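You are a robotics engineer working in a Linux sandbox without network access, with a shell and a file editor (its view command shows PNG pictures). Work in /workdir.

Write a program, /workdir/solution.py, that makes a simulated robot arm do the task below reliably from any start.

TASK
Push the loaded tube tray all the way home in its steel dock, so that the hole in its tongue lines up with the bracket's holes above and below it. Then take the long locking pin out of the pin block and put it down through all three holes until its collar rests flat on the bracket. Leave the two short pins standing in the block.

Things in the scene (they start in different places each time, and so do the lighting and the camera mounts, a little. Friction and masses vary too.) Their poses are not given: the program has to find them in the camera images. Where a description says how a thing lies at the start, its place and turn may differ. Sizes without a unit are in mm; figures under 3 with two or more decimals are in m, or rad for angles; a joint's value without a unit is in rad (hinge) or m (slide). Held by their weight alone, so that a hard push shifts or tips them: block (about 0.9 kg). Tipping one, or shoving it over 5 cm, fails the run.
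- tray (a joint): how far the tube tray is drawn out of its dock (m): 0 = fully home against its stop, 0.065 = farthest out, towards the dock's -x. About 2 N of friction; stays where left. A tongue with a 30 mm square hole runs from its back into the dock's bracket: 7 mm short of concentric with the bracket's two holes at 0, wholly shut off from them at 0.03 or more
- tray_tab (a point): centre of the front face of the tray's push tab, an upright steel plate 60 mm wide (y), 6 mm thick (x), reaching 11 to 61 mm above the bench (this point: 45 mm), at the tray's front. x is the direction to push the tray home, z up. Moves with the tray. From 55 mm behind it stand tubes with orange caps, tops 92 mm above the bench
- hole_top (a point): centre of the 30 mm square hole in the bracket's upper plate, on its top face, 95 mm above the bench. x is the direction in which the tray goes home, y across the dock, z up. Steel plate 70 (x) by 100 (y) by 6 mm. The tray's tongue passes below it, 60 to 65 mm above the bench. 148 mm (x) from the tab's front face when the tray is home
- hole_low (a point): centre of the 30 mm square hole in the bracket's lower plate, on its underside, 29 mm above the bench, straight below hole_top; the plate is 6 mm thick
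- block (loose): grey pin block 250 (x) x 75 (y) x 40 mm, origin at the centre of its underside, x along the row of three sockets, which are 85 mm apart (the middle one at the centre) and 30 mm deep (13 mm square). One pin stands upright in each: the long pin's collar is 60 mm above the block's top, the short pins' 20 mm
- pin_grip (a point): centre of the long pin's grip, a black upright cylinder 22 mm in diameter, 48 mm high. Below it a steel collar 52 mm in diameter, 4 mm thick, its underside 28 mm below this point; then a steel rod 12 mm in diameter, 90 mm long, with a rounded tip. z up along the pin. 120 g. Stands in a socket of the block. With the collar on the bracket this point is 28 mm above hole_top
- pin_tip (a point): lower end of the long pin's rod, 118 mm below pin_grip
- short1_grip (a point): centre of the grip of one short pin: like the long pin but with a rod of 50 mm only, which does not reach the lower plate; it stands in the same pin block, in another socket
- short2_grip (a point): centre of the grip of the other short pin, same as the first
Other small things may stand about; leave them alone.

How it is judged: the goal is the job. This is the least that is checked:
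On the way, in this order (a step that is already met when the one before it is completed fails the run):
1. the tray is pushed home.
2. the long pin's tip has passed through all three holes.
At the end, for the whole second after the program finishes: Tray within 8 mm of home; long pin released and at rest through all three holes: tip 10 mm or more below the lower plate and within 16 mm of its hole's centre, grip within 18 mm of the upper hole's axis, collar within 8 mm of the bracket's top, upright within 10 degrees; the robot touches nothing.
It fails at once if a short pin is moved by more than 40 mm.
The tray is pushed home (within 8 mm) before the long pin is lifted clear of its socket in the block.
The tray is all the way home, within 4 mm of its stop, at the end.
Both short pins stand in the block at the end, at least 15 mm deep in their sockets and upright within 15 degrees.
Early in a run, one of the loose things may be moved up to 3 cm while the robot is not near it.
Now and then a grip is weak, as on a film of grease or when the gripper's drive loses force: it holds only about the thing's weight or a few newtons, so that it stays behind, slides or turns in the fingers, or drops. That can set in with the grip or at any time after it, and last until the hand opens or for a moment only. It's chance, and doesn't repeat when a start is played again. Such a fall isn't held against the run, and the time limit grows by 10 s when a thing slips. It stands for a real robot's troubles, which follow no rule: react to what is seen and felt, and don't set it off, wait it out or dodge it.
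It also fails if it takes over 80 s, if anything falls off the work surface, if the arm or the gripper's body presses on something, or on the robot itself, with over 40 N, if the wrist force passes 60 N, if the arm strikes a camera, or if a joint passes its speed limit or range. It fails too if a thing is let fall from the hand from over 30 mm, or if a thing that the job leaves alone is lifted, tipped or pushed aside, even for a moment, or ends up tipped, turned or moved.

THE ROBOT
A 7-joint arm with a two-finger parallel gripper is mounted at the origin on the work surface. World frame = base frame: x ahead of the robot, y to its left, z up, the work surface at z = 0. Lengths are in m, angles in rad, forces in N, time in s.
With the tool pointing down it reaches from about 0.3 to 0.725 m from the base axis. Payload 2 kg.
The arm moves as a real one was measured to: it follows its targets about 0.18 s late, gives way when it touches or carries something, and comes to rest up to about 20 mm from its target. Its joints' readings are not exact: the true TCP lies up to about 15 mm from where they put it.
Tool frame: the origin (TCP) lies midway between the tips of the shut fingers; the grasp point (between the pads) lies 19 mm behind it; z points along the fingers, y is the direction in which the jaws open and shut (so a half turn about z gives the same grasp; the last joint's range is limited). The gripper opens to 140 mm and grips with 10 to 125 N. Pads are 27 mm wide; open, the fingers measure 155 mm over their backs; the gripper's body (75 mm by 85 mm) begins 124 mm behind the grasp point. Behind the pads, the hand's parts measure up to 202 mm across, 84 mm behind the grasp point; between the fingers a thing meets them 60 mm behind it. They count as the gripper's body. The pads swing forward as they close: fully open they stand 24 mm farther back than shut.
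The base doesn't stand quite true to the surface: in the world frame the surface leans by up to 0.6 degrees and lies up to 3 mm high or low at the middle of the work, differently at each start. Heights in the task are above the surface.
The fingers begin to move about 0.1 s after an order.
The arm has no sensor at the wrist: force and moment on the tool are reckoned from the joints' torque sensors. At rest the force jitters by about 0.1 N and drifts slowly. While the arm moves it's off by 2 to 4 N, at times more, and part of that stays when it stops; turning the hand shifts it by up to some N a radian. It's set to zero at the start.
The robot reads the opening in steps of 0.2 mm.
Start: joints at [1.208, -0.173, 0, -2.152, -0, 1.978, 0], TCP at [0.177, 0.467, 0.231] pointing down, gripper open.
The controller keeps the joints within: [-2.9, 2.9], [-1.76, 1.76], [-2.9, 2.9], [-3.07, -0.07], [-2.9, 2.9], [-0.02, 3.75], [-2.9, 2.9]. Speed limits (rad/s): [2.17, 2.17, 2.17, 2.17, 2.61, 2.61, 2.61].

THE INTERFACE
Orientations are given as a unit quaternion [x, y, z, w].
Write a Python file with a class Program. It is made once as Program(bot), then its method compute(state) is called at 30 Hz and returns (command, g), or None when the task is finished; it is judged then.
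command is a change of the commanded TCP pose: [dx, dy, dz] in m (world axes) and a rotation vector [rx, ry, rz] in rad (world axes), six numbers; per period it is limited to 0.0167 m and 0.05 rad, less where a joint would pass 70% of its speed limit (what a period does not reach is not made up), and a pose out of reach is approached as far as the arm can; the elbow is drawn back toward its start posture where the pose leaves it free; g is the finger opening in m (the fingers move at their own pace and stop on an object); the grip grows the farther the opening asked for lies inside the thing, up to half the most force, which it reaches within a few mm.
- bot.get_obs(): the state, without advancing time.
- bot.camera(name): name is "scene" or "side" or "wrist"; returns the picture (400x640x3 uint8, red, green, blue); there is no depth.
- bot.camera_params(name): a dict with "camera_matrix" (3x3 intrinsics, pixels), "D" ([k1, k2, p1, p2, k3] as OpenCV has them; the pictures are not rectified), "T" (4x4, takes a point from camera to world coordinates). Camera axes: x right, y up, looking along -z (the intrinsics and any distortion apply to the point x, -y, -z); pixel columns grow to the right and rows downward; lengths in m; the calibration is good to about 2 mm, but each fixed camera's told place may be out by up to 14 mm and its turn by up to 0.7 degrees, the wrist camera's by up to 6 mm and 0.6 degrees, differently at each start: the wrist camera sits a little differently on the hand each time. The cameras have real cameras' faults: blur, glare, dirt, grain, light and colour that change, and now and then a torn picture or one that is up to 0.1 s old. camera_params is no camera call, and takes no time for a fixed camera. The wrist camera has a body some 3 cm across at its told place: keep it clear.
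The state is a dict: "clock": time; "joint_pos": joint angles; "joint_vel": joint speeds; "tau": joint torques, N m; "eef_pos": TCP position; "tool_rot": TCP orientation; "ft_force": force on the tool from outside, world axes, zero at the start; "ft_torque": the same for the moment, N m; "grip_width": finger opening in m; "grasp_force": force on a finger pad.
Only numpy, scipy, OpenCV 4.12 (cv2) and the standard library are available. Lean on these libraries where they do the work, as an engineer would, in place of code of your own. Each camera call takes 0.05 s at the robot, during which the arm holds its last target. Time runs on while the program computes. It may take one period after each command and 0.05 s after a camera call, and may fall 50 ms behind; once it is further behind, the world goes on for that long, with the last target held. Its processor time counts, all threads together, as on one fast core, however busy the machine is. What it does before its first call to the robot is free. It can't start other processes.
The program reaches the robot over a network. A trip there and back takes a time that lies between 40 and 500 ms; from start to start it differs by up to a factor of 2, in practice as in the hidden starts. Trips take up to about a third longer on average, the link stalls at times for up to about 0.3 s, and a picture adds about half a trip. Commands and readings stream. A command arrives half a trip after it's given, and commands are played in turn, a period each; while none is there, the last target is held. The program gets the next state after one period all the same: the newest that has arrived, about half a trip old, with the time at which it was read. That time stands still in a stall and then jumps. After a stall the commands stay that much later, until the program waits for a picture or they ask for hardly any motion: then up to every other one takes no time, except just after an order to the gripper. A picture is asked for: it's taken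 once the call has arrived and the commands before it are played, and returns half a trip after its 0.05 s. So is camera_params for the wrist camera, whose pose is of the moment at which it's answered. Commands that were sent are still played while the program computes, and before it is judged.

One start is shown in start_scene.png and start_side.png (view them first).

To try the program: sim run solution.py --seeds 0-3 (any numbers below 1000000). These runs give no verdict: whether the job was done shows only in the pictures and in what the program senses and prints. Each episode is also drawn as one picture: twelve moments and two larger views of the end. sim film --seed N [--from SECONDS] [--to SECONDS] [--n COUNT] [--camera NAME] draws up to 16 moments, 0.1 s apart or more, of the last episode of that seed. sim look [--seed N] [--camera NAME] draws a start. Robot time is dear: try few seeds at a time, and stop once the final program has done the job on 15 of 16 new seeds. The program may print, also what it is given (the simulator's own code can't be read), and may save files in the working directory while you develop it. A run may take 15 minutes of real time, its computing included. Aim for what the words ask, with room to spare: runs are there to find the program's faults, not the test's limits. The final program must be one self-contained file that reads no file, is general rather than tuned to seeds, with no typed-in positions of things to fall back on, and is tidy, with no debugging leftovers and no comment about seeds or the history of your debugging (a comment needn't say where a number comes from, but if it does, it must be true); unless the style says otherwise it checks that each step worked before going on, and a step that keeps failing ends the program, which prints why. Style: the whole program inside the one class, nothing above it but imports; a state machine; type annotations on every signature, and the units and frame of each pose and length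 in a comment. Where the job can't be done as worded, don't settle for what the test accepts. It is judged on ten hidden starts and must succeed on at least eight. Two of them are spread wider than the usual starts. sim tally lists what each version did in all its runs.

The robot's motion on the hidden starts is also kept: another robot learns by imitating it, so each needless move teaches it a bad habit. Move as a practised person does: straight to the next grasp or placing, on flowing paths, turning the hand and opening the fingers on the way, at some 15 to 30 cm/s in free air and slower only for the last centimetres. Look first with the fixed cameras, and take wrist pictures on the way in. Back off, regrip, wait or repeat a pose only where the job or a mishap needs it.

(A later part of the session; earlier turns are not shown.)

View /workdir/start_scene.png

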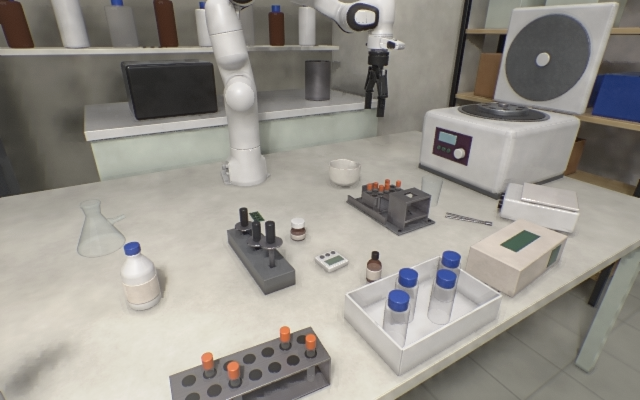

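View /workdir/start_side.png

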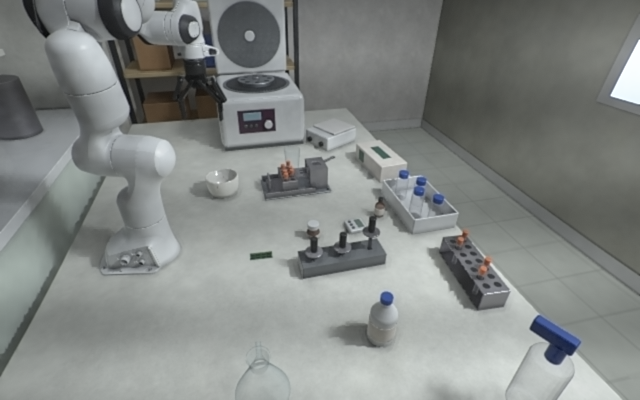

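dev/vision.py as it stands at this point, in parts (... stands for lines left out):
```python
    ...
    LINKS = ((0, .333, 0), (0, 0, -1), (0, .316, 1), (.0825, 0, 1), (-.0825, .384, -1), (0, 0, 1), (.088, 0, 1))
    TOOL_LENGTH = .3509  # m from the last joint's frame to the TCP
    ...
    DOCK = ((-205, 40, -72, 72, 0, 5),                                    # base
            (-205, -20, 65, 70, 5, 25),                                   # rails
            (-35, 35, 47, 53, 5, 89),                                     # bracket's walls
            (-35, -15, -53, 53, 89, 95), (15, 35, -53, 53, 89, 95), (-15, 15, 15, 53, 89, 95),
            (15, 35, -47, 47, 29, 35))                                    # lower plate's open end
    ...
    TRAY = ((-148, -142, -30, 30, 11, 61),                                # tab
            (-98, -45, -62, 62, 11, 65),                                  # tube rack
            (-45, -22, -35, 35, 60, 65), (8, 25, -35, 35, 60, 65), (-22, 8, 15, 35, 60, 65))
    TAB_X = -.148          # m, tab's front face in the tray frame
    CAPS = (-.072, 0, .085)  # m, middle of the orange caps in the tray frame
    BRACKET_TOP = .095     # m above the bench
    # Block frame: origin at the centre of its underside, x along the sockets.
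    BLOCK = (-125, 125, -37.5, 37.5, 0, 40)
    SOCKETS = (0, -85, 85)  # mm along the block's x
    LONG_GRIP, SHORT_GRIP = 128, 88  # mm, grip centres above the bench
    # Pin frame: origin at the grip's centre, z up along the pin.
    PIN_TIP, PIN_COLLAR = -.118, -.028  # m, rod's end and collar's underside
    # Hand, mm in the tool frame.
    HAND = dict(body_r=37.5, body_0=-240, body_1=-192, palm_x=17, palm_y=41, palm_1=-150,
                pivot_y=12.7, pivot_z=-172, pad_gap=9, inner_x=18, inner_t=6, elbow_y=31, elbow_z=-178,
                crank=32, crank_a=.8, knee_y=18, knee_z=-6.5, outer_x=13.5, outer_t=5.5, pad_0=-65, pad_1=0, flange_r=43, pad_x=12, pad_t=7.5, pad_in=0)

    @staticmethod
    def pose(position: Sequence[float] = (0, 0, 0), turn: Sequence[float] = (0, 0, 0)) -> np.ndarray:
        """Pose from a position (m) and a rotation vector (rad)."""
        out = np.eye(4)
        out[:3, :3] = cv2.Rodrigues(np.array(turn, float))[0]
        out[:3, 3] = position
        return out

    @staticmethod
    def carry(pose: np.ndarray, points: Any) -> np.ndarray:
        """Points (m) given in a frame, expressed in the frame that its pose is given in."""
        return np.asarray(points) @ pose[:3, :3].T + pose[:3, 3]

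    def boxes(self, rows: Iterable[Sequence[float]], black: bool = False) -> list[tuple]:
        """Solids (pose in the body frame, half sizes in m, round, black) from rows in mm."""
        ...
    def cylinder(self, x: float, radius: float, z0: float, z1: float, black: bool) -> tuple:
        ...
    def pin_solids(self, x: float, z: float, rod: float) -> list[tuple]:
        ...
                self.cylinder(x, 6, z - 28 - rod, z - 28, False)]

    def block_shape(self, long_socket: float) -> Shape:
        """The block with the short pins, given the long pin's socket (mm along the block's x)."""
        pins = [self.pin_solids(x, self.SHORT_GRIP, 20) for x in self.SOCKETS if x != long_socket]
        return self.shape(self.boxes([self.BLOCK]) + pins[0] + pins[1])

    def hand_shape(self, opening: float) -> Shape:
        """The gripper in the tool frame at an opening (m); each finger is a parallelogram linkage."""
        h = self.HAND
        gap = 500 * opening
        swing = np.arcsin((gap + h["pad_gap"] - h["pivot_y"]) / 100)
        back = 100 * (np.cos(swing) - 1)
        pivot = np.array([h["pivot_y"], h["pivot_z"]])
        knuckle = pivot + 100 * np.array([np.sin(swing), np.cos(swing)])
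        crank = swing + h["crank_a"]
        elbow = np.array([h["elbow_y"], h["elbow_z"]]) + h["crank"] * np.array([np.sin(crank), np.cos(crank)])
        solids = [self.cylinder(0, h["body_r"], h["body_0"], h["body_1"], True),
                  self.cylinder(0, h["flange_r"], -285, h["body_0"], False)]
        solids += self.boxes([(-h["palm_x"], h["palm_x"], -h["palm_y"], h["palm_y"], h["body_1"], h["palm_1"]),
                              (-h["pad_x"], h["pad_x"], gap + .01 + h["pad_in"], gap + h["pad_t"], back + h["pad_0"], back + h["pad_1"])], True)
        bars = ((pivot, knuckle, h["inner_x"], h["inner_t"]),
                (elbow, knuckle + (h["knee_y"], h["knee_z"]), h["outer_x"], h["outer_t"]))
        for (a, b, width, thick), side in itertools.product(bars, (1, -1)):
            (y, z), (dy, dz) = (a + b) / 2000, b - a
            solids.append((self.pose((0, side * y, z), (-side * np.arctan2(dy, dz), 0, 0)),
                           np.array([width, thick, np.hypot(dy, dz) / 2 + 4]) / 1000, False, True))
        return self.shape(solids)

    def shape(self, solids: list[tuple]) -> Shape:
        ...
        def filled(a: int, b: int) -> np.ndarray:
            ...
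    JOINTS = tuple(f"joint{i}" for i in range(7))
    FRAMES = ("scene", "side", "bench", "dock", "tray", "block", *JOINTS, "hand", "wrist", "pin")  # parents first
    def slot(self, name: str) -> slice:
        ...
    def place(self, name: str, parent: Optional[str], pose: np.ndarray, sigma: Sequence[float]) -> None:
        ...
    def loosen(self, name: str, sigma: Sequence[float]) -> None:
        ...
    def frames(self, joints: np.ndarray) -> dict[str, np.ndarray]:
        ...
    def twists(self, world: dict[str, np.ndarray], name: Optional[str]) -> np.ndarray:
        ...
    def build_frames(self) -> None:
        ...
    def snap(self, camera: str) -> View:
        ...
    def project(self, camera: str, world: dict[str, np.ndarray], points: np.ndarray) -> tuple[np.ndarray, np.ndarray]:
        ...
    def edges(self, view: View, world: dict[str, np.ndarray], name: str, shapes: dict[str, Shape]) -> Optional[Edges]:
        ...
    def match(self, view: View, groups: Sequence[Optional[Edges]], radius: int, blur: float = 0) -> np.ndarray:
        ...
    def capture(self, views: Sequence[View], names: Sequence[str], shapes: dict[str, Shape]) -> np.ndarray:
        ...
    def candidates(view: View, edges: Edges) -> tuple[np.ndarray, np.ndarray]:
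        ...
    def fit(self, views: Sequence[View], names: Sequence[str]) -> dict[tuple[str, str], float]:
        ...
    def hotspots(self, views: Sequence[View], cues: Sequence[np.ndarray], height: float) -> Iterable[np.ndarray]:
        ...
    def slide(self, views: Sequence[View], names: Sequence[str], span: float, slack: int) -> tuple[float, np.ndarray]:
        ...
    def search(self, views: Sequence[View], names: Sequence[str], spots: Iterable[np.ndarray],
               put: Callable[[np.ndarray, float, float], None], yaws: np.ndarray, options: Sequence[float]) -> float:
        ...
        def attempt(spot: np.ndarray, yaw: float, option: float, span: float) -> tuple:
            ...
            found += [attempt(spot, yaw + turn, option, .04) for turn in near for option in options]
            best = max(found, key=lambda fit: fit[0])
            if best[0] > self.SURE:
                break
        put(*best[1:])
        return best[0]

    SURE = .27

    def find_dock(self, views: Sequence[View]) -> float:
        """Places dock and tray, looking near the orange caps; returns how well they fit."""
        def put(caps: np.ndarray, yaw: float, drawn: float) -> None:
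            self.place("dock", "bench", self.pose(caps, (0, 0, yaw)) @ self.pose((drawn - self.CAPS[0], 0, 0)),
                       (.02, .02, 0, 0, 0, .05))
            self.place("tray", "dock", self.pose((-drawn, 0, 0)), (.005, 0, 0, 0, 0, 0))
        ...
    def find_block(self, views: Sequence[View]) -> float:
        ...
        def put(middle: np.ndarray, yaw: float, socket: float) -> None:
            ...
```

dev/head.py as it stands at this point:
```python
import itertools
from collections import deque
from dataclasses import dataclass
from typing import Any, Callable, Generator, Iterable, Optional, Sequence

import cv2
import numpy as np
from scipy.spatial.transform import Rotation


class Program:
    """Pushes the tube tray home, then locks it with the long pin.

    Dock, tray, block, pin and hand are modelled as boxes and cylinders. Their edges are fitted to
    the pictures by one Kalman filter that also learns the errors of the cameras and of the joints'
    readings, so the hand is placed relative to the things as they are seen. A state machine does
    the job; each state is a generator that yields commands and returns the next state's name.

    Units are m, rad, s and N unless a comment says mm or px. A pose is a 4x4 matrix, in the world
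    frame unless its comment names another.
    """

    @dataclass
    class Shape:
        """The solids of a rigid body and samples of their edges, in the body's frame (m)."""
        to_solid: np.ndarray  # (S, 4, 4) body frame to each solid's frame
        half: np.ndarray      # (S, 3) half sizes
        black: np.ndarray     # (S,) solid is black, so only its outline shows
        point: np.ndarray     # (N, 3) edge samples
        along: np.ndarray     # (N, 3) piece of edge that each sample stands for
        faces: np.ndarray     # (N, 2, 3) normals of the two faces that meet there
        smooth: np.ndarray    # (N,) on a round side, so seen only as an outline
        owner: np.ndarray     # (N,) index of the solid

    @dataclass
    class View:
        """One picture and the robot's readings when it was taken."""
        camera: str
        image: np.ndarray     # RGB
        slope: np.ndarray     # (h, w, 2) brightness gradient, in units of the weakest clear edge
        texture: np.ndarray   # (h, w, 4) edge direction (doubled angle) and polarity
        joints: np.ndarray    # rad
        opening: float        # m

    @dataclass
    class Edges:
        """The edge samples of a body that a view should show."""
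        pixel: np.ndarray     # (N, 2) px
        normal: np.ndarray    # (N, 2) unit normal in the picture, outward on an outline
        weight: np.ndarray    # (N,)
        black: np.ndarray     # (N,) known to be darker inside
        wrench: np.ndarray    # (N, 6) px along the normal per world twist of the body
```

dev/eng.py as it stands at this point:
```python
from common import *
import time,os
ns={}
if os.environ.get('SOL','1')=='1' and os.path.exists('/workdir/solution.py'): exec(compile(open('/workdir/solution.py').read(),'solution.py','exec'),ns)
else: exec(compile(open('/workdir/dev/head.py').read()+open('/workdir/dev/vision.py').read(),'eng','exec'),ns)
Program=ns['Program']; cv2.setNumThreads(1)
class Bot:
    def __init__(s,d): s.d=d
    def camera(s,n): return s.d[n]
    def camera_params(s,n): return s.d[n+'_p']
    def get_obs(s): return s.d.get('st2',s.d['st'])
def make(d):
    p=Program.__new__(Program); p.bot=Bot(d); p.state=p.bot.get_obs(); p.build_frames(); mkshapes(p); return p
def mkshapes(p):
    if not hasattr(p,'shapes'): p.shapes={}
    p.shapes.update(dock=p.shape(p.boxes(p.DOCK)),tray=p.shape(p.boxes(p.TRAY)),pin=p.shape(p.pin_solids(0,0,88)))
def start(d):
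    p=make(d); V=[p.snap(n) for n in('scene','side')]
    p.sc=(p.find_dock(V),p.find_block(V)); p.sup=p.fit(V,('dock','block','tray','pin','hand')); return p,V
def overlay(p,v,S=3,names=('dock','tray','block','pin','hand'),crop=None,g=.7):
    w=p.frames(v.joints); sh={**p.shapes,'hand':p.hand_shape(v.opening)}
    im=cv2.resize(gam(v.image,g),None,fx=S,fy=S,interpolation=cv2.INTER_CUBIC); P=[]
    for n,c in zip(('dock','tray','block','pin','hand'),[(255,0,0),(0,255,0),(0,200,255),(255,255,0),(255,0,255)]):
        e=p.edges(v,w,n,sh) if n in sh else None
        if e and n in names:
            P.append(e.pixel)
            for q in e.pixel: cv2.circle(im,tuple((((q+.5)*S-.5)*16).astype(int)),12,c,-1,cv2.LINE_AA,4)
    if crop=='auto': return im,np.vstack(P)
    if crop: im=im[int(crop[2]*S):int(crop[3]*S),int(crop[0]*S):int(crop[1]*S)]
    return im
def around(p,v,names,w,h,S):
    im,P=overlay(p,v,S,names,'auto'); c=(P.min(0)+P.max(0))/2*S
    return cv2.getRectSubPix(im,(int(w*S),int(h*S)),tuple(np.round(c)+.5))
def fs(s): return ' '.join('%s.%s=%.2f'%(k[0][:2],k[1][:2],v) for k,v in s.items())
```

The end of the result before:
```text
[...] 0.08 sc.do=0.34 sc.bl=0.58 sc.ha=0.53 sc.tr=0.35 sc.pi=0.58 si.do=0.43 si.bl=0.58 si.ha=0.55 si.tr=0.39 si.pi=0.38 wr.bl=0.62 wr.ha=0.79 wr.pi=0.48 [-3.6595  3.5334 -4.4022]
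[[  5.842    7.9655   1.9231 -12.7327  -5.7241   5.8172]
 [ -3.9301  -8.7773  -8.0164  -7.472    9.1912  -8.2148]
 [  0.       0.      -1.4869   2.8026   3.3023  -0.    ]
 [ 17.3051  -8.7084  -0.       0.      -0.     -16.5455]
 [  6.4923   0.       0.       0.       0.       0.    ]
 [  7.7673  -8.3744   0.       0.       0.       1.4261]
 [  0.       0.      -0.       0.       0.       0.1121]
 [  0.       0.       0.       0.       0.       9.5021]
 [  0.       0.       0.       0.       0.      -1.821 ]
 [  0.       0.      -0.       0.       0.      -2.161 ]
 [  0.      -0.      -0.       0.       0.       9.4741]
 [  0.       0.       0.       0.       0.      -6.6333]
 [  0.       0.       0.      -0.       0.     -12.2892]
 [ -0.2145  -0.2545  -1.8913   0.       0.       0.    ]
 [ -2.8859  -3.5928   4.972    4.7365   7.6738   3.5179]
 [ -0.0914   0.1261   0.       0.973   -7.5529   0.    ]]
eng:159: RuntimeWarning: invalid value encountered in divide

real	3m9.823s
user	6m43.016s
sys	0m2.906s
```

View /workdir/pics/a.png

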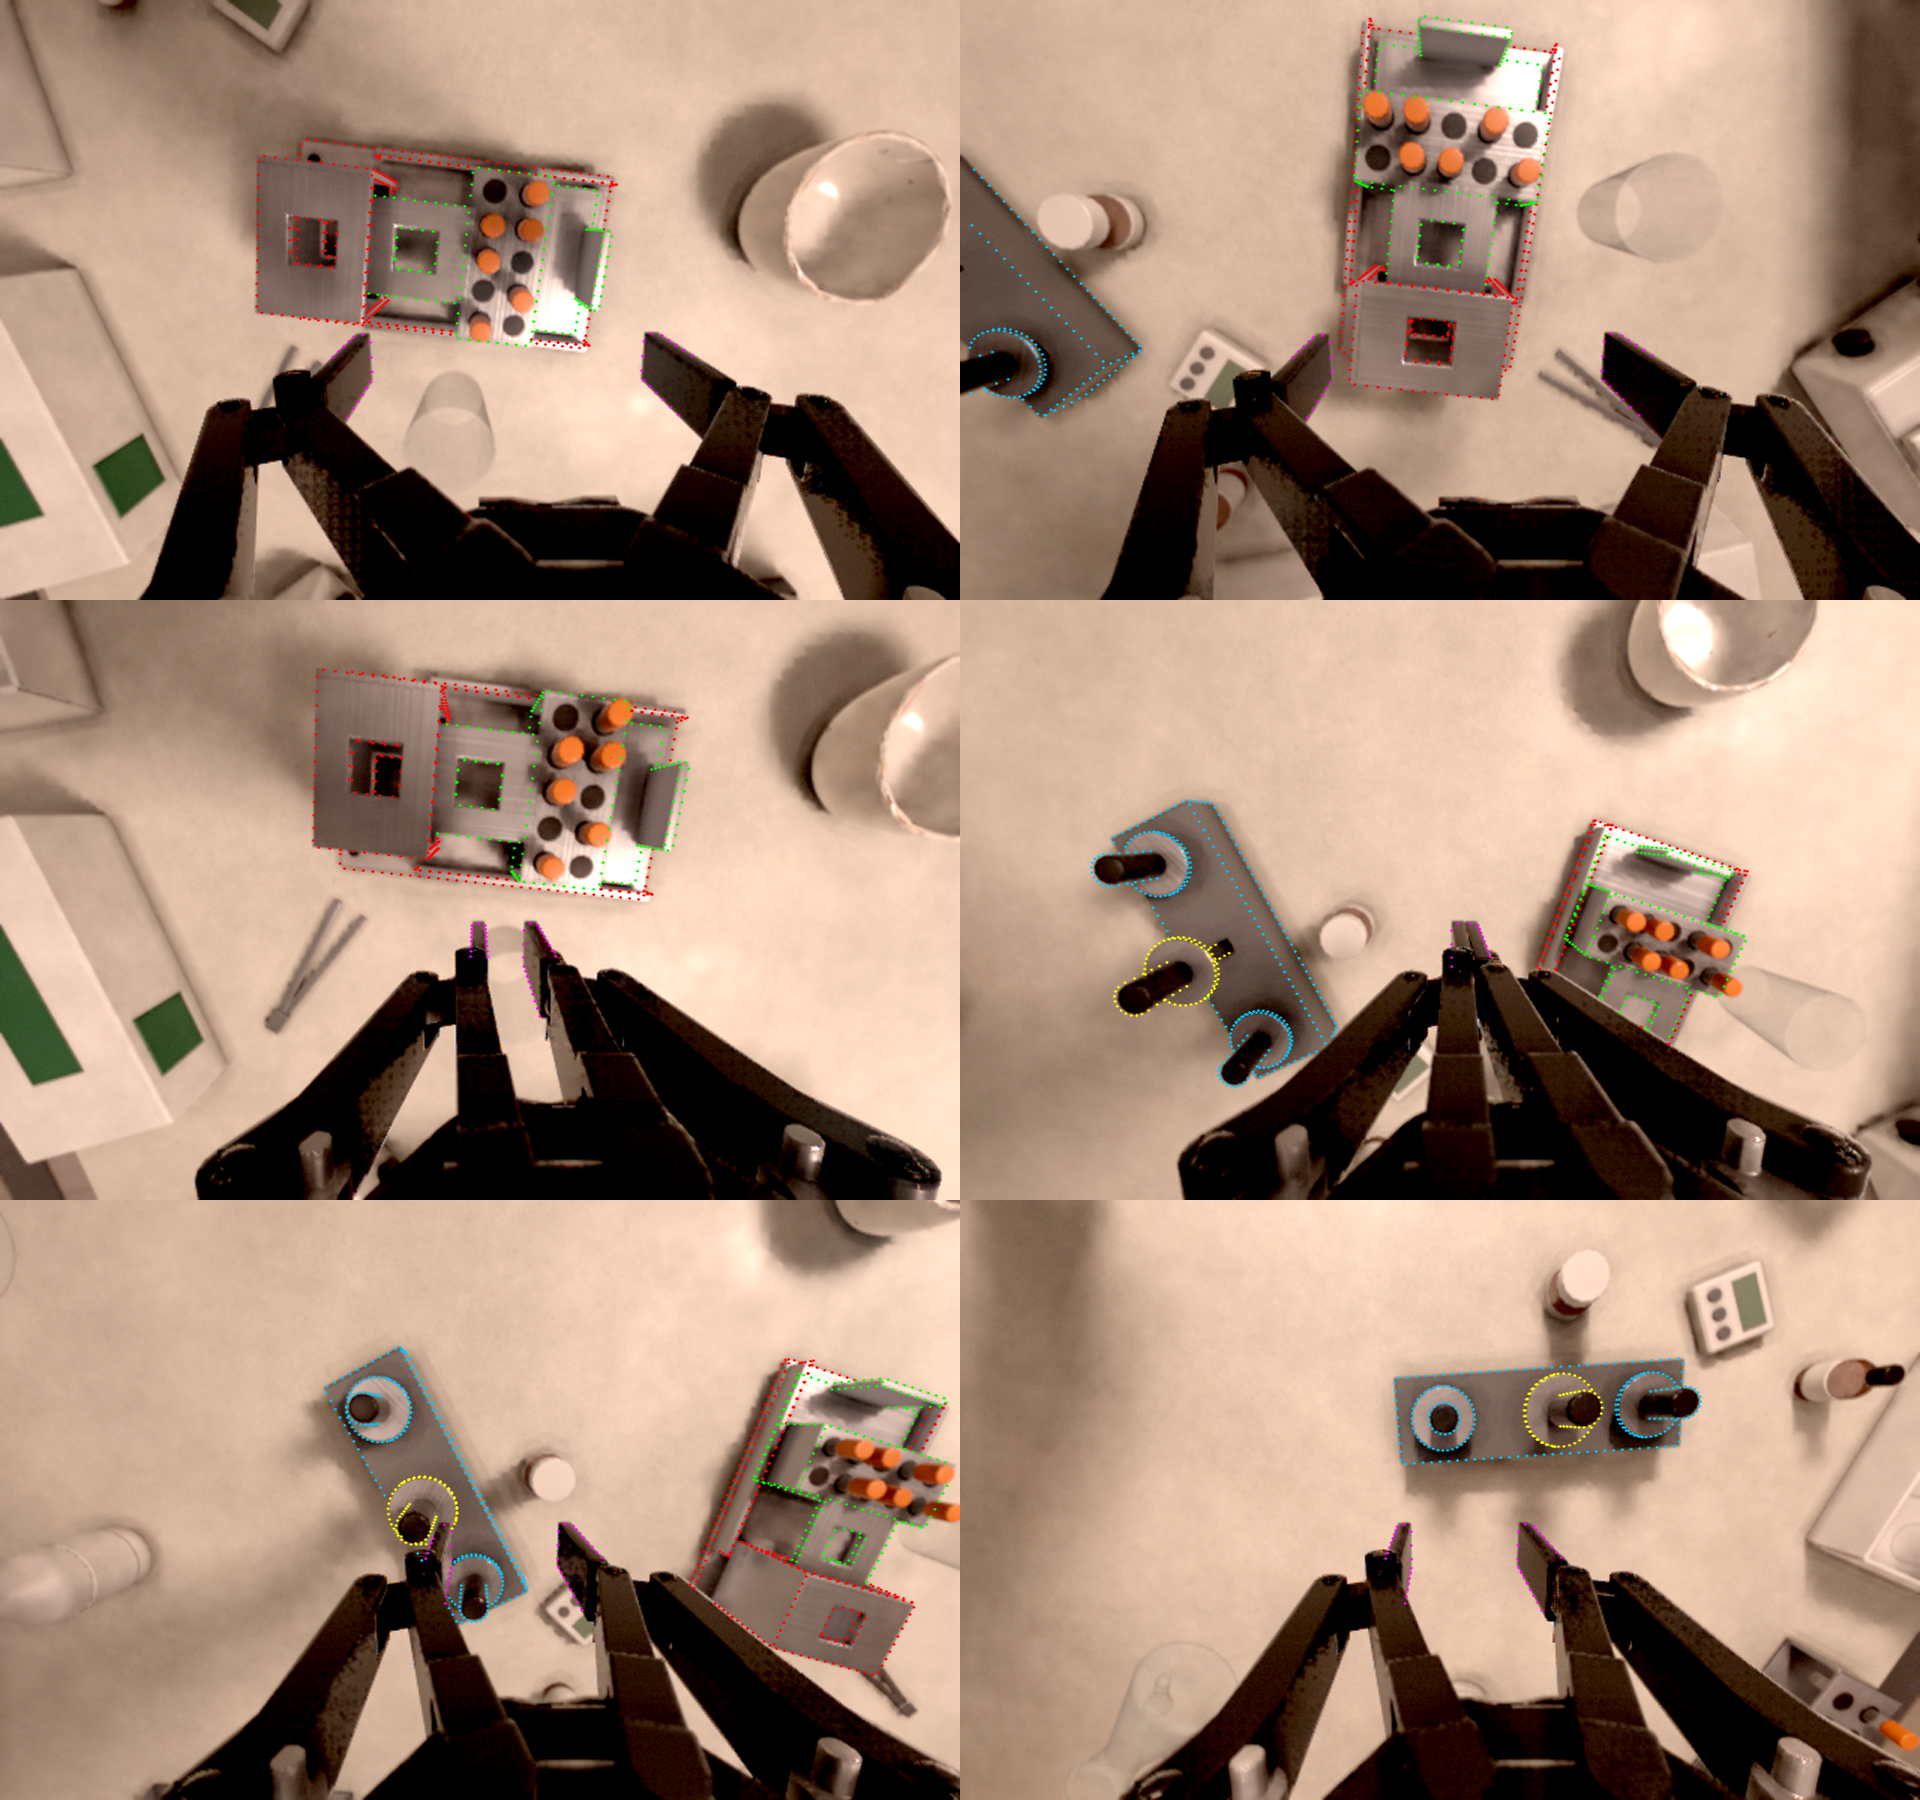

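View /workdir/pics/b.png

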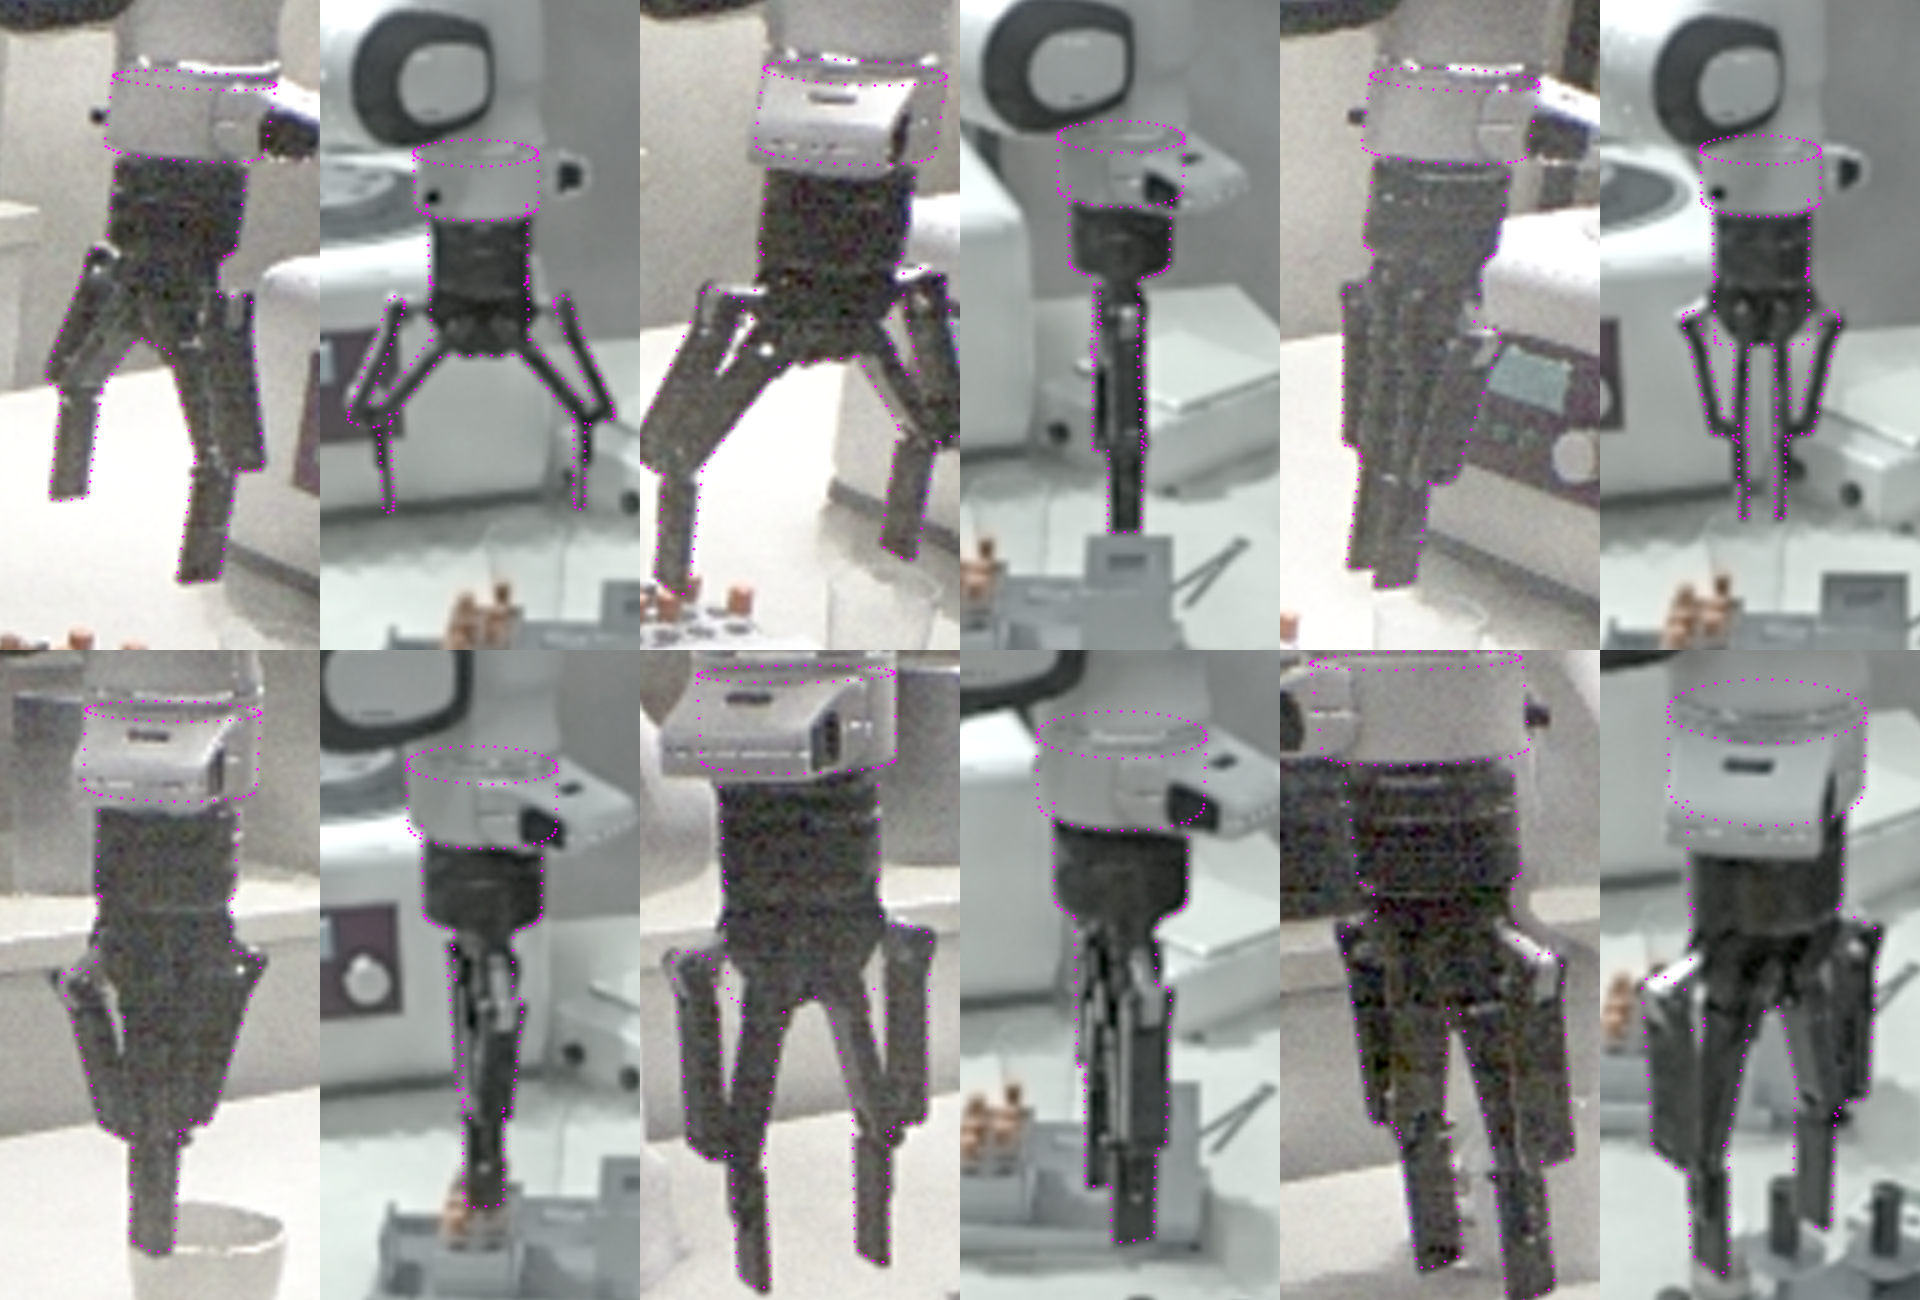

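```bash
cd /workdir/dev; python3 - <<'E'
s=open('vision.py').read()
i=s.index("    DOCK = ("); j=s.index("    TAB_X")
s=s[:i]+'''    DOCK = ((-213, 45, -75, 75, 0, 6),                                                  # base
            (-211, -20, 66.5, 72, 6, 26),                                               # rails
            (-35, 35, 44.5, 50, 6, 89),                                                 # bracket's walls
            (-35, -15, -50, 50, 89, 95), (15, 35, -50, 50, 89, 95), (-15, 15, 15, 50, 89, 95),  # upper plate
            (-35, -15, -44.5, 44.5, 29, 35), (15, 35, -44.5, 44.5, 29, 35), (-15, 15, 15, 44.5, 29, 35))
    # Tray frame: the dock frame when the tray is home.
    TRAY = ((-148, -142, -30, 30, 11, 61),                                              # tab
            (-148, -42.5, -62.5, 62.5, 7, 11),                                          # floor
            (-99, -42.5, -62.5, 62.5, 11, 65),                                          # tube rack
            (-42.5, -22, -35, 35, 60, 65), (8, 30, -35, 35, 60, 65), (-22, 8, 15, 35, 60, 65))  # tongue
'''+s[j:]
i=s.index("    # Hand, mm in"); j=s.index("    @staticmethod\n    def pose")
s=s[:i]+"\n"+s[j:]
i=s.index("    def hand_shape"); j=s.index("        for (a, b, width, thick)")
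s=s[:i]+'''    def hand_shape(self, opening: float) -> Shape:
        """The gripper as it looks at an opening (m). Figures are mm in the tool frame, pairs are (y, z)."""
        gap = 500 * opening
        swing = np.arcsin((gap - 8.2) / 100)  # rad, of the 100 mm inner link
        back = 100 * (np.cos(swing) - 1)
        pivot = np.array([14.7, -169])
        knuckle = pivot + 100 * np.array([np.sin(swing), np.cos(swing)])
        elbow = np.array([29, -178.5]) + 32 * np.array([np.sin(swing + .82), np.cos(swing + .82)])
        solids = [self.cylinder(0, 43.5, -288, -248.5, False), self.cylinder(0, 35.5, -248.5, -196, True),
                  *self.boxes([(-11, 11, -35, 35, -196, -143), (-12, 12, gap + .01, gap + 7.2, back - 68, back)], True)]
        bars = ((pivot, knuckle, 10.5, 5), (elbow, knuckle + (17, -5.5), 11.75, 5.2))
'''+s[j:]
s=s.replace("    SURE = .27\n","    SURE = .4\n")
open('vision.py','w').write(s)
E
cat > motion.py <<'E'
    # ------------------------------------------------------------------ moving

    PERIOD = 1 / 30
    FAST, NEAR, CREEP = .27, .1, .03  # m/s in free air, close to things, and into contact
    TURN_RATE = 1.1                   # rad/s

    def hand(self) -> np.ndarray:
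        """Best estimate of the tool's true pose now."""
        return self.frames(self.state["joint_pos"])["hand"]

    def now(self, name: str) -> np.ndarray:
        """Best estimate of a frame's pose now."""
        return self.frames(self.state["joint_pos"])[name]

    @staticmethod
    def gap(goal: np.ndarray, start: np.ndarray) -> np.ndarray:
        """Shift (m) and rotation vector (rad), world axes, that take one pose to another."""
        return np.r_[goal[:3, 3] - start[:3, 3], Rotation.from_matrix(goal[:3, :3] @ start[:3, :3].T).as_rotvec()]

    def shifted(self, pose: np.ndarray, shift: Sequence[float]) -> np.ndarray:
        """A pose moved by a shift (m, world axes)."""
        return self.pose(shift) @ pose

    def misreading(self) -> np.ndarray:
        """How far the tool's true pose lies from its reading (m and rad, world axes)."""
        return self.gap(self.hand(), self.pose(self.state["eef_pos"], Rotation.from_quat(self.state["tool_rot"]).as_rotvec()))

    def path(self, legs: Sequence[tuple[np.ndarray, float]]) -> list[np.ndarray]:
        """Tool poses, one per period, through (pose, speed in m/s) legs, with corners and ends rounded."""
        knots, times = [np.zeros(6)], [0.]
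        for pose, speed in legs:
            knots.append(self.gap(pose, self.target))
            step = knots[-1] - knots[-2]
            times.append(times[-1] + max(np.linalg.norm(step[:3]) / speed, np.linalg.norm(step[3:]) / self.TURN_RATE, 1e-3))
        window = np.hanning(15)
        clock = np.arange(-13, times[-1] / self.PERIOD + 14) * self.PERIOD
        track = [np.convolve(np.interp(clock, times, axis), window / window.sum(), "valid") for axis in np.transpose(knots)]
        turned = self.pose(-self.target[:3, 3]) @ self.target
        return [self.pose(self.target[:3, 3] + row[:3], row[3:]) @ turned for row in np.transpose(track)]

    def step(self, pose: np.ndarray, free: bool = True) -> Steps:
        """One period's command towards a tool pose.

        In free air and at low speed it also works off the arm's error across the path: the error
        from the nearest recent target, which leaves out the arm's lag along the path.
        """
        command = self.gap(pose, self.target)
        self.target = pose
        self.recent.append(pose)
        misreading = self.misreading()
        command -= misreading - self.misread
        self.misread = misreading
        if free:
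            hand, track = self.hand(), np.array([past[:3, 3] for past in self.recent])
            nearest = int(np.argmin(np.linalg.norm(track - hand[:3, 3], axis=1)))
            error = self.gap(self.recent[nearest], hand)
            speed = np.linalg.norm(track[-1] - track[0]) / (len(track) * self.PERIOD)
            command += np.clip(error, -self.TRIM_LIMIT, self.TRIM_LIMIT) * self.TRIM_RATE * self.PERIOD / (1 + (speed / .15) ** 4)
        yield command
        self.forces.append(self.state["ft_force"])

    TRIM_RATE = 1.6                                # 1/s
    TRIM_LIMIT = np.array([.008] * 3 + [.02] * 3)  # m and rad of error that count

    def move(self, legs: Sequence[tuple[np.ndarray, float]], until: Callable[[], bool] = lambda: False,
             free: Callable[[], bool] = lambda: True) -> Steps:
        """Follows the legs; returns True if it stopped early because of until()."""
        for pose in self.path(legs):
            if until():
                return True
            yield from self.step(pose, free())
        return False

    def hold(self, until: Callable[[], bool], limit: float, free: bool = False) -> Steps:
        """Holds the target until a condition is met (returns True) or for limit seconds."""
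        for _ in range(round(limit / self.PERIOD)):
            if until():
                return True
            yield from self.step(self.target, free)
        return False

    def is_still(self) -> bool:
        """Whether the tool has all but stopped near its target."""
        world = self.frames(self.state["joint_pos"])
        twist = self.twists(world, "hand")[:, [self.slot(name).stop - 1 for name in self.JOINTS]] @ self.state["joint_vel"]
        return bool(np.linalg.norm(twist[:3] + np.cross(twist[3:], world["hand"][:3, 3])) < .025
                    and np.linalg.norm(self.gap(self.target, world["hand"])[:3]) < .025)

    def rebase(self) -> None:
        """Takes the tool's resting pose as the target, so that the next path starts from where it is."""
        self.target, self.misread = self.hand(), self.misreading()
        self.recent = deque([self.target], 18)

    def force(self) -> np.ndarray:
        """Force on the tool (N, world axes) over the last few periods, offset included."""
        return np.mean(list(self.forces)[-3:], 0)

    def look(self, cameras: Sequence[str]) -> Steps:
        """Lets the arm come to rest and returns the cameras' views."""
        yield from self.hold(self.is_still, 1)
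        self.place("hand", self.JOINTS[-1], self.anchor["hand"], [.001] * 3 + [.002] * 3)
        return [self.snap(camera) for camera in cameras]

    # ------------------------------------------------------------------ the job

    FIXED = ("scene", "side")

    def __init__(self, bot: Any) -> None:
        cv2.setNumThreads(1)
        self.bot = bot
        self.shapes = {"dock": self.shape(self.boxes(self.DOCK)), "tray": self.shape(self.boxes(self.TRAY)),
                       "pin": self.shape(self.pin_solids(0, 0, 88))}
        self.state = bot.get_obs()
        self.opening = self.state["grip_width"]  # m, asked of the fingers
        self.forces = deque([self.state["ft_force"]], 12)
        self.build_frames()
        self.rebase()
        self.machine = self.run()

    def compute(self, state: dict[str, Any]) -> Optional[tuple[np.ndarray, float]]:
        self.state = state
        command = next(self.machine, None)
        return None if command is None else (command, self.opening)

    def run(self) -> Steps:
        name = "survey"
        while name != "done":
            print(f"{self.state['clock']:.2f} {name}")
            name = yield from getattr(self, name)()

    def survey(self) -> Steps:
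        views = yield from self.look(self.FIXED)
        print(self.find_dock(views), self.find_block(views))
        print(self.fit(views, ("dock", "block", "tray", "pin", "hand")))
        self.rebase()
        return "push"

    def push(self) -> Steps:
        dock = self.now("dock")
        drawn = -(np.linalg.inv(dock) @ self.now("tray"))[0, 3]

        def at(x: float, z: float) -> np.ndarray:
            return dock @ self.pose((self.TAB_X - .0135 + x, 0, z), (np.pi, 0, 0))

        def short() -> float:
            return float(self.gap(at(0, 0), self.hand())[:3] @ dock[:3, 0])

        def stopped() -> bool:
            nonlocal idle
            if short() > .012 or self.hand()[2, 3] > .07:
                idle = np.mean(self.forces, 0)
            return (idle - self.force()) @ dock[:3, 0] > 8

        idle = self.force()
        self.opening = 0
        over = at(-drawn - .028, .19)
        away = self.gap(self.target, over)[:3] * (1, 1, 0)
        felt = yield from self.move([(self.shifted(over, away * min(1, .07 / np.linalg.norm(away))), self.FAST), (at(-drawn - .028, .11), self.FAST),
                              (at(-drawn - .028, .038), .18), (at(-.006, .038), .09), (at(.035, .038), self.CREEP)],
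                             stopped, lambda: short() > .015 or self.hand()[2, 3] > .07)
        print(felt, short(), self.force() - idle)
        self.dev_pause()
        self.place("tray", "dock", np.eye(4), (.004, 0, 0, 0, 0, 0))
        self.leave = [(at(-.025, .07), .15), (at(-.02, .13), self.FAST)]
        return "reach"

    def dev_pause(self) -> None:
        pass

    def grasp_pose(self) -> np.ndarray:
        pin = self.now("pin")
        z = -pin[:3, 2]
        x = np.cross(self.target[:3, 1], z)
        x /= np.linalg.norm(x)
        grasp = self.pose(self.carry(pin, (0, 0, -.015)))
        grasp[:3, :3] = np.c_[x, np.cross(z, x), z]
        return grasp

    def reach(self) -> Steps:
        hover = self.grasp_pose() @ self.pose((0, 0, -.062))
        start = self.leave[-1][0]
        away = self.gap(hover, start)[:3] * (1, 1, 0)
        top = self.shifted(start, away * .3 + (0, 0, hover[2, 3] + .015 - start[2, 3]))

        def open_up() -> bool:
            if self.hand()[2, 3] > .12:
                self.opening = .06
            return False

        yield from self.move([*self.leave, (top, self.FAST), (hover, self.FAST)], open_up, lambda: self.opening > 0)
        views = yield from self.look(("wrist", *self.FIXED))
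        self.loosen("block", (.015, .015, 0, 0, 0, .04))
        print(self.fit(views[::-1], ("dock", "hand", "block", "tray", "pin")))
        print("drawn", (np.linalg.inv(self.now("dock")) @ self.now("tray"))[0, 3])
        self.rebase()
        return "grasp"

    def grasp(self) -> Steps:
        grasp = self.grasp_pose()
        yield from self.move([(grasp @ self.pose((0, 0, -.045)), self.NEAR), (grasp, self.NEAR)])
        yield from self.hold(lambda: np.linalg.norm(self.gap(grasp, self.hand())[:3]) < .006, .6, True)
        self.opening = 0
        yield from self.hold(lambda: self.state["grasp_force"] > 20, 1.2, False)
        print("grip", self.state["grip_width"], self.state["grasp_force"], self.gap(grasp, self.hand()))
        held = np.linalg.inv(self.hand()) @ self.now("pin")
        self.place("pin", "hand", self.pose((held[0, 3], 0, held[2, 3]), (np.pi, 0, 0)), (.002, .0005, .004, .005, .03, 0))
        self.rebase()
        return "transfer"

    def seat_pose(self) -> np.ndarray:
        dock, hand, pin = self.now("dock"), self.hand(), self.now("pin")
        upright = self.pose(turn=Rotation.align_vectors([dock[:3, 2]], [pin[:3, 2]])[0].as_rotvec())
        goal = self.pose(self.carry(dock, (-.0035, 0, self.BRACKET_TOP - self.PIN_COLLAR)))
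        return goal @ upright @ self.pose(-pin[:3, 3]) @ hand

    def transfer(self) -> Steps:
        hover = self.shifted(self.seat_pose(), (0, 0, .112))
        start = self.target
        yield from self.move([(self.shifted(start, (0, 0, .03)), .08), (self.shifted(start, (0, 0, .135)), self.FAST), (hover, self.FAST)])
        views = yield from self.look(("wrist", *self.FIXED))
        print(self.fit(views[::-1], ("dock", "hand", "pin", "tray")), self.error[-6:])
        self.rebase()
        return "insert"

    def insert(self) -> Steps:
        seat, idle = self.seat_pose(), self.force()

        def above() -> float:
            return self.hand()[2, 3] - seat[2, 3]

        felt = yield from self.move([(self.shifted(seat, (0, 0, z)), v) for z, v in ((.103, .05), (.008, .08), (-.02, self.CREEP))],
                                    lambda: (self.force() - idle)[2] > 6, lambda: above() > .008)
        print(felt, above(), self.force() - idle)
        if above() > .01:
            return "done"
        return "release"

    def release(self) -> Steps:
        yield from self.move([(self.hand(), self.NEAR)], free=lambda: False)
        self.opening = .06
        yield from self.hold(lambda: self.state["grip_width"] > .03, 1)
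        self.place("pin", "dock", self.pose((-.0035, 0, self.BRACKET_TOP - self.PIN_COLLAR)), (.004, .004, .004, .02, .02, 0))
        yield from self.move([(self.target @ self.pose((0, 0, -.07)), .18)])
        views = yield from self.look(("wrist", *self.FIXED))
        print(self.fit(views[::-1], ("dock", "hand", "pin", "tray")), self.error[-6:])
        print("drawn", (np.linalg.inv(self.now("dock")) @ self.now("tray"))[0, 3])
        return "done"
E
python3 - <<'E'
s=open('head.py').read()
s=s.replace('''    @dataclass
    class Shape''','''    Steps = Generator[np.ndarray, None, Any]  # yields one command per period

    @dataclass
    class Shape''',1)
open('head.py','w').write(s)
E
cat > tail.py <<'E'


import pickle, time
_P = Program
class _Bot:
    def __init__(s, b): s.b = b; s.pics = []; s.par = {}
    def get_obs(s):
        o = s.b.get_obs()
        if s.pics and len(s.pics[-1]) == 2: s.pics[-1].append(o)
        return o
    def camera(s, n):
        im = s.b.camera(n); s.pics.append([n, im]); return im
    def camera_params(s, n):
        s.par[n] = s.b.camera_params(n); return s.par[n]
class Program(_P):
    def __init__(s, bot):
        np.set_printoptions(precision=4, suppress=True, linewidth=200)
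        s.log = []; s.fits = []; s.cum = np.zeros(6)
        _P.__init__(s, _Bot(bot)); s.st0 = s.state
    def fit(s, views, names, *a, **k):
        r = _P.fit(s, views, names, *a, **k)
        s.fits.append(dict(t=s.state['clock'], views=[(v.camera, v.image, v.joints, v.opening) for v in views], names=names, sup=r, error=s.error.copy(), anchor=dict(s.anchor), parent=dict(s.parent), block=s.shapes['block'].__dict__))
        print('   fit %.2f' % s.state['clock'], ' '.join('%s.%s=%.2f' % (k[0][:2], k[1][:2], v) for k, v in r.items()))
        return r
    def compute(s, st):
        out = _P.compute(s, st)
        if out is not None: s.cum = s.cum + out[0]
        s.log.append(dict(st=s.state, target=s.target, hand=s.hand(), pin=s.now('pin'), dock=s.now('dock'), cum=s.cum, g=s.opening, fit=len(s.fits)))
        if out is None:
            tag = '%.4f' % s.bot.par['scene']['T'][0, 3]
            pickle.dump(dict(log=s.log, fits=s.fits, pics=s.bot.pics, par=s.bot.par, st0=s.st0), open('/workdir/data/run_%d_%s.pkl' % (time.time() * 1000, tag), 'wb'))
            print('tag', tag)
        return out
E
cat > mk.sh <<'E'
cd /workdir/dev; cat head.py vision.py motion.py > ../solution.py; cat ../solution.py tail.py > logged.py
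E
sed -i 's/print(self.fit(\(.*\)), self.error\[-6:\])/self.fit(\1); print(self.error[-6:])/; s/print(self.fit(\(.*\)))$/self.fit(\1)/' motion.py; sh mk.sh; cd ..; sim run dev/logged.py --seeds 0
```

```text
seed 0: ran (24.77 s, 2.02 s of it while the program computed)
  peaks (forces smoothed over 0.04 s; joint_speed as a share of its limit): {'wrist_N': 42.67, 'joint_speed': 0.34}
  printed:
    0.07 survey
    0.35968053340911865 0.4638175070285797
       fit 0.59 sc.do=0.37 sc.bl=0.56 sc.tr=0.35 sc.pi=0.47 sc.ha=0.59 si.do=0.49 si.bl=0.55 si.tr=0.34 si.pi=0.43 si.ha=0.37
    0.59 push
    True -0.003846064512162065 [-7.7384  3.0928  1.8109]
    7.14 reach
       fit 10.97 si.do=0.45 si.ha=0.44 si.bl=0.56 si.tr=0.37 si.pi=0.39 sc.do=0.38 sc.ha=0.54 sc.bl=0.57 sc.tr=0.46 sc.pi=0.59 wr.do=0.53 wr.ha=0.55 wr.bl=0.58 wr.tr=0.29 wr.pi=0.47
    drawn -0.0001741590487799871
    10.97 grasp
    grip 0.019895 52.009049446787685 [-0.003   0.002  -0.0003  0.0057 -0.0093 -0.0012]
    12.78 transfer
       fit 16.40 si.do=0.52 si.ha=0.50 si.pi=0.19 si.tr=0.36 sc.do=0.36 sc.ha=0.54 sc.pi=0.18 sc.tr=0.45 wr.do=0.55 wr.pi=0.03 wr.tr=0.45
    [ 0.0006  0.      0.0004  0.     -0.0001  0.    ]
    16.40 insert
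    False -0.011901710351477135 [-1.3484 -0.0927  1.2596]
    19.18 release
       fit 23.32 si.do=0.52 si.ha=0.47 si.pi=0.46 si.tr=0.36 sc.do=0.33 sc.ha=0.50 sc.pi=0.14 sc.tr=0.43 wr.do=0.54 wr.ha=0.10 wr.pi=0.15 wr.tr=0.37
    [ 0.0048  0.0008  0.0027  0.0001 -0.003   0.    ]
    drawn -3.4199821517200135e-05
    tag 1.2559
seed 0 drawn, picture: /workdir/pics/film_28_0.png
1 run
```

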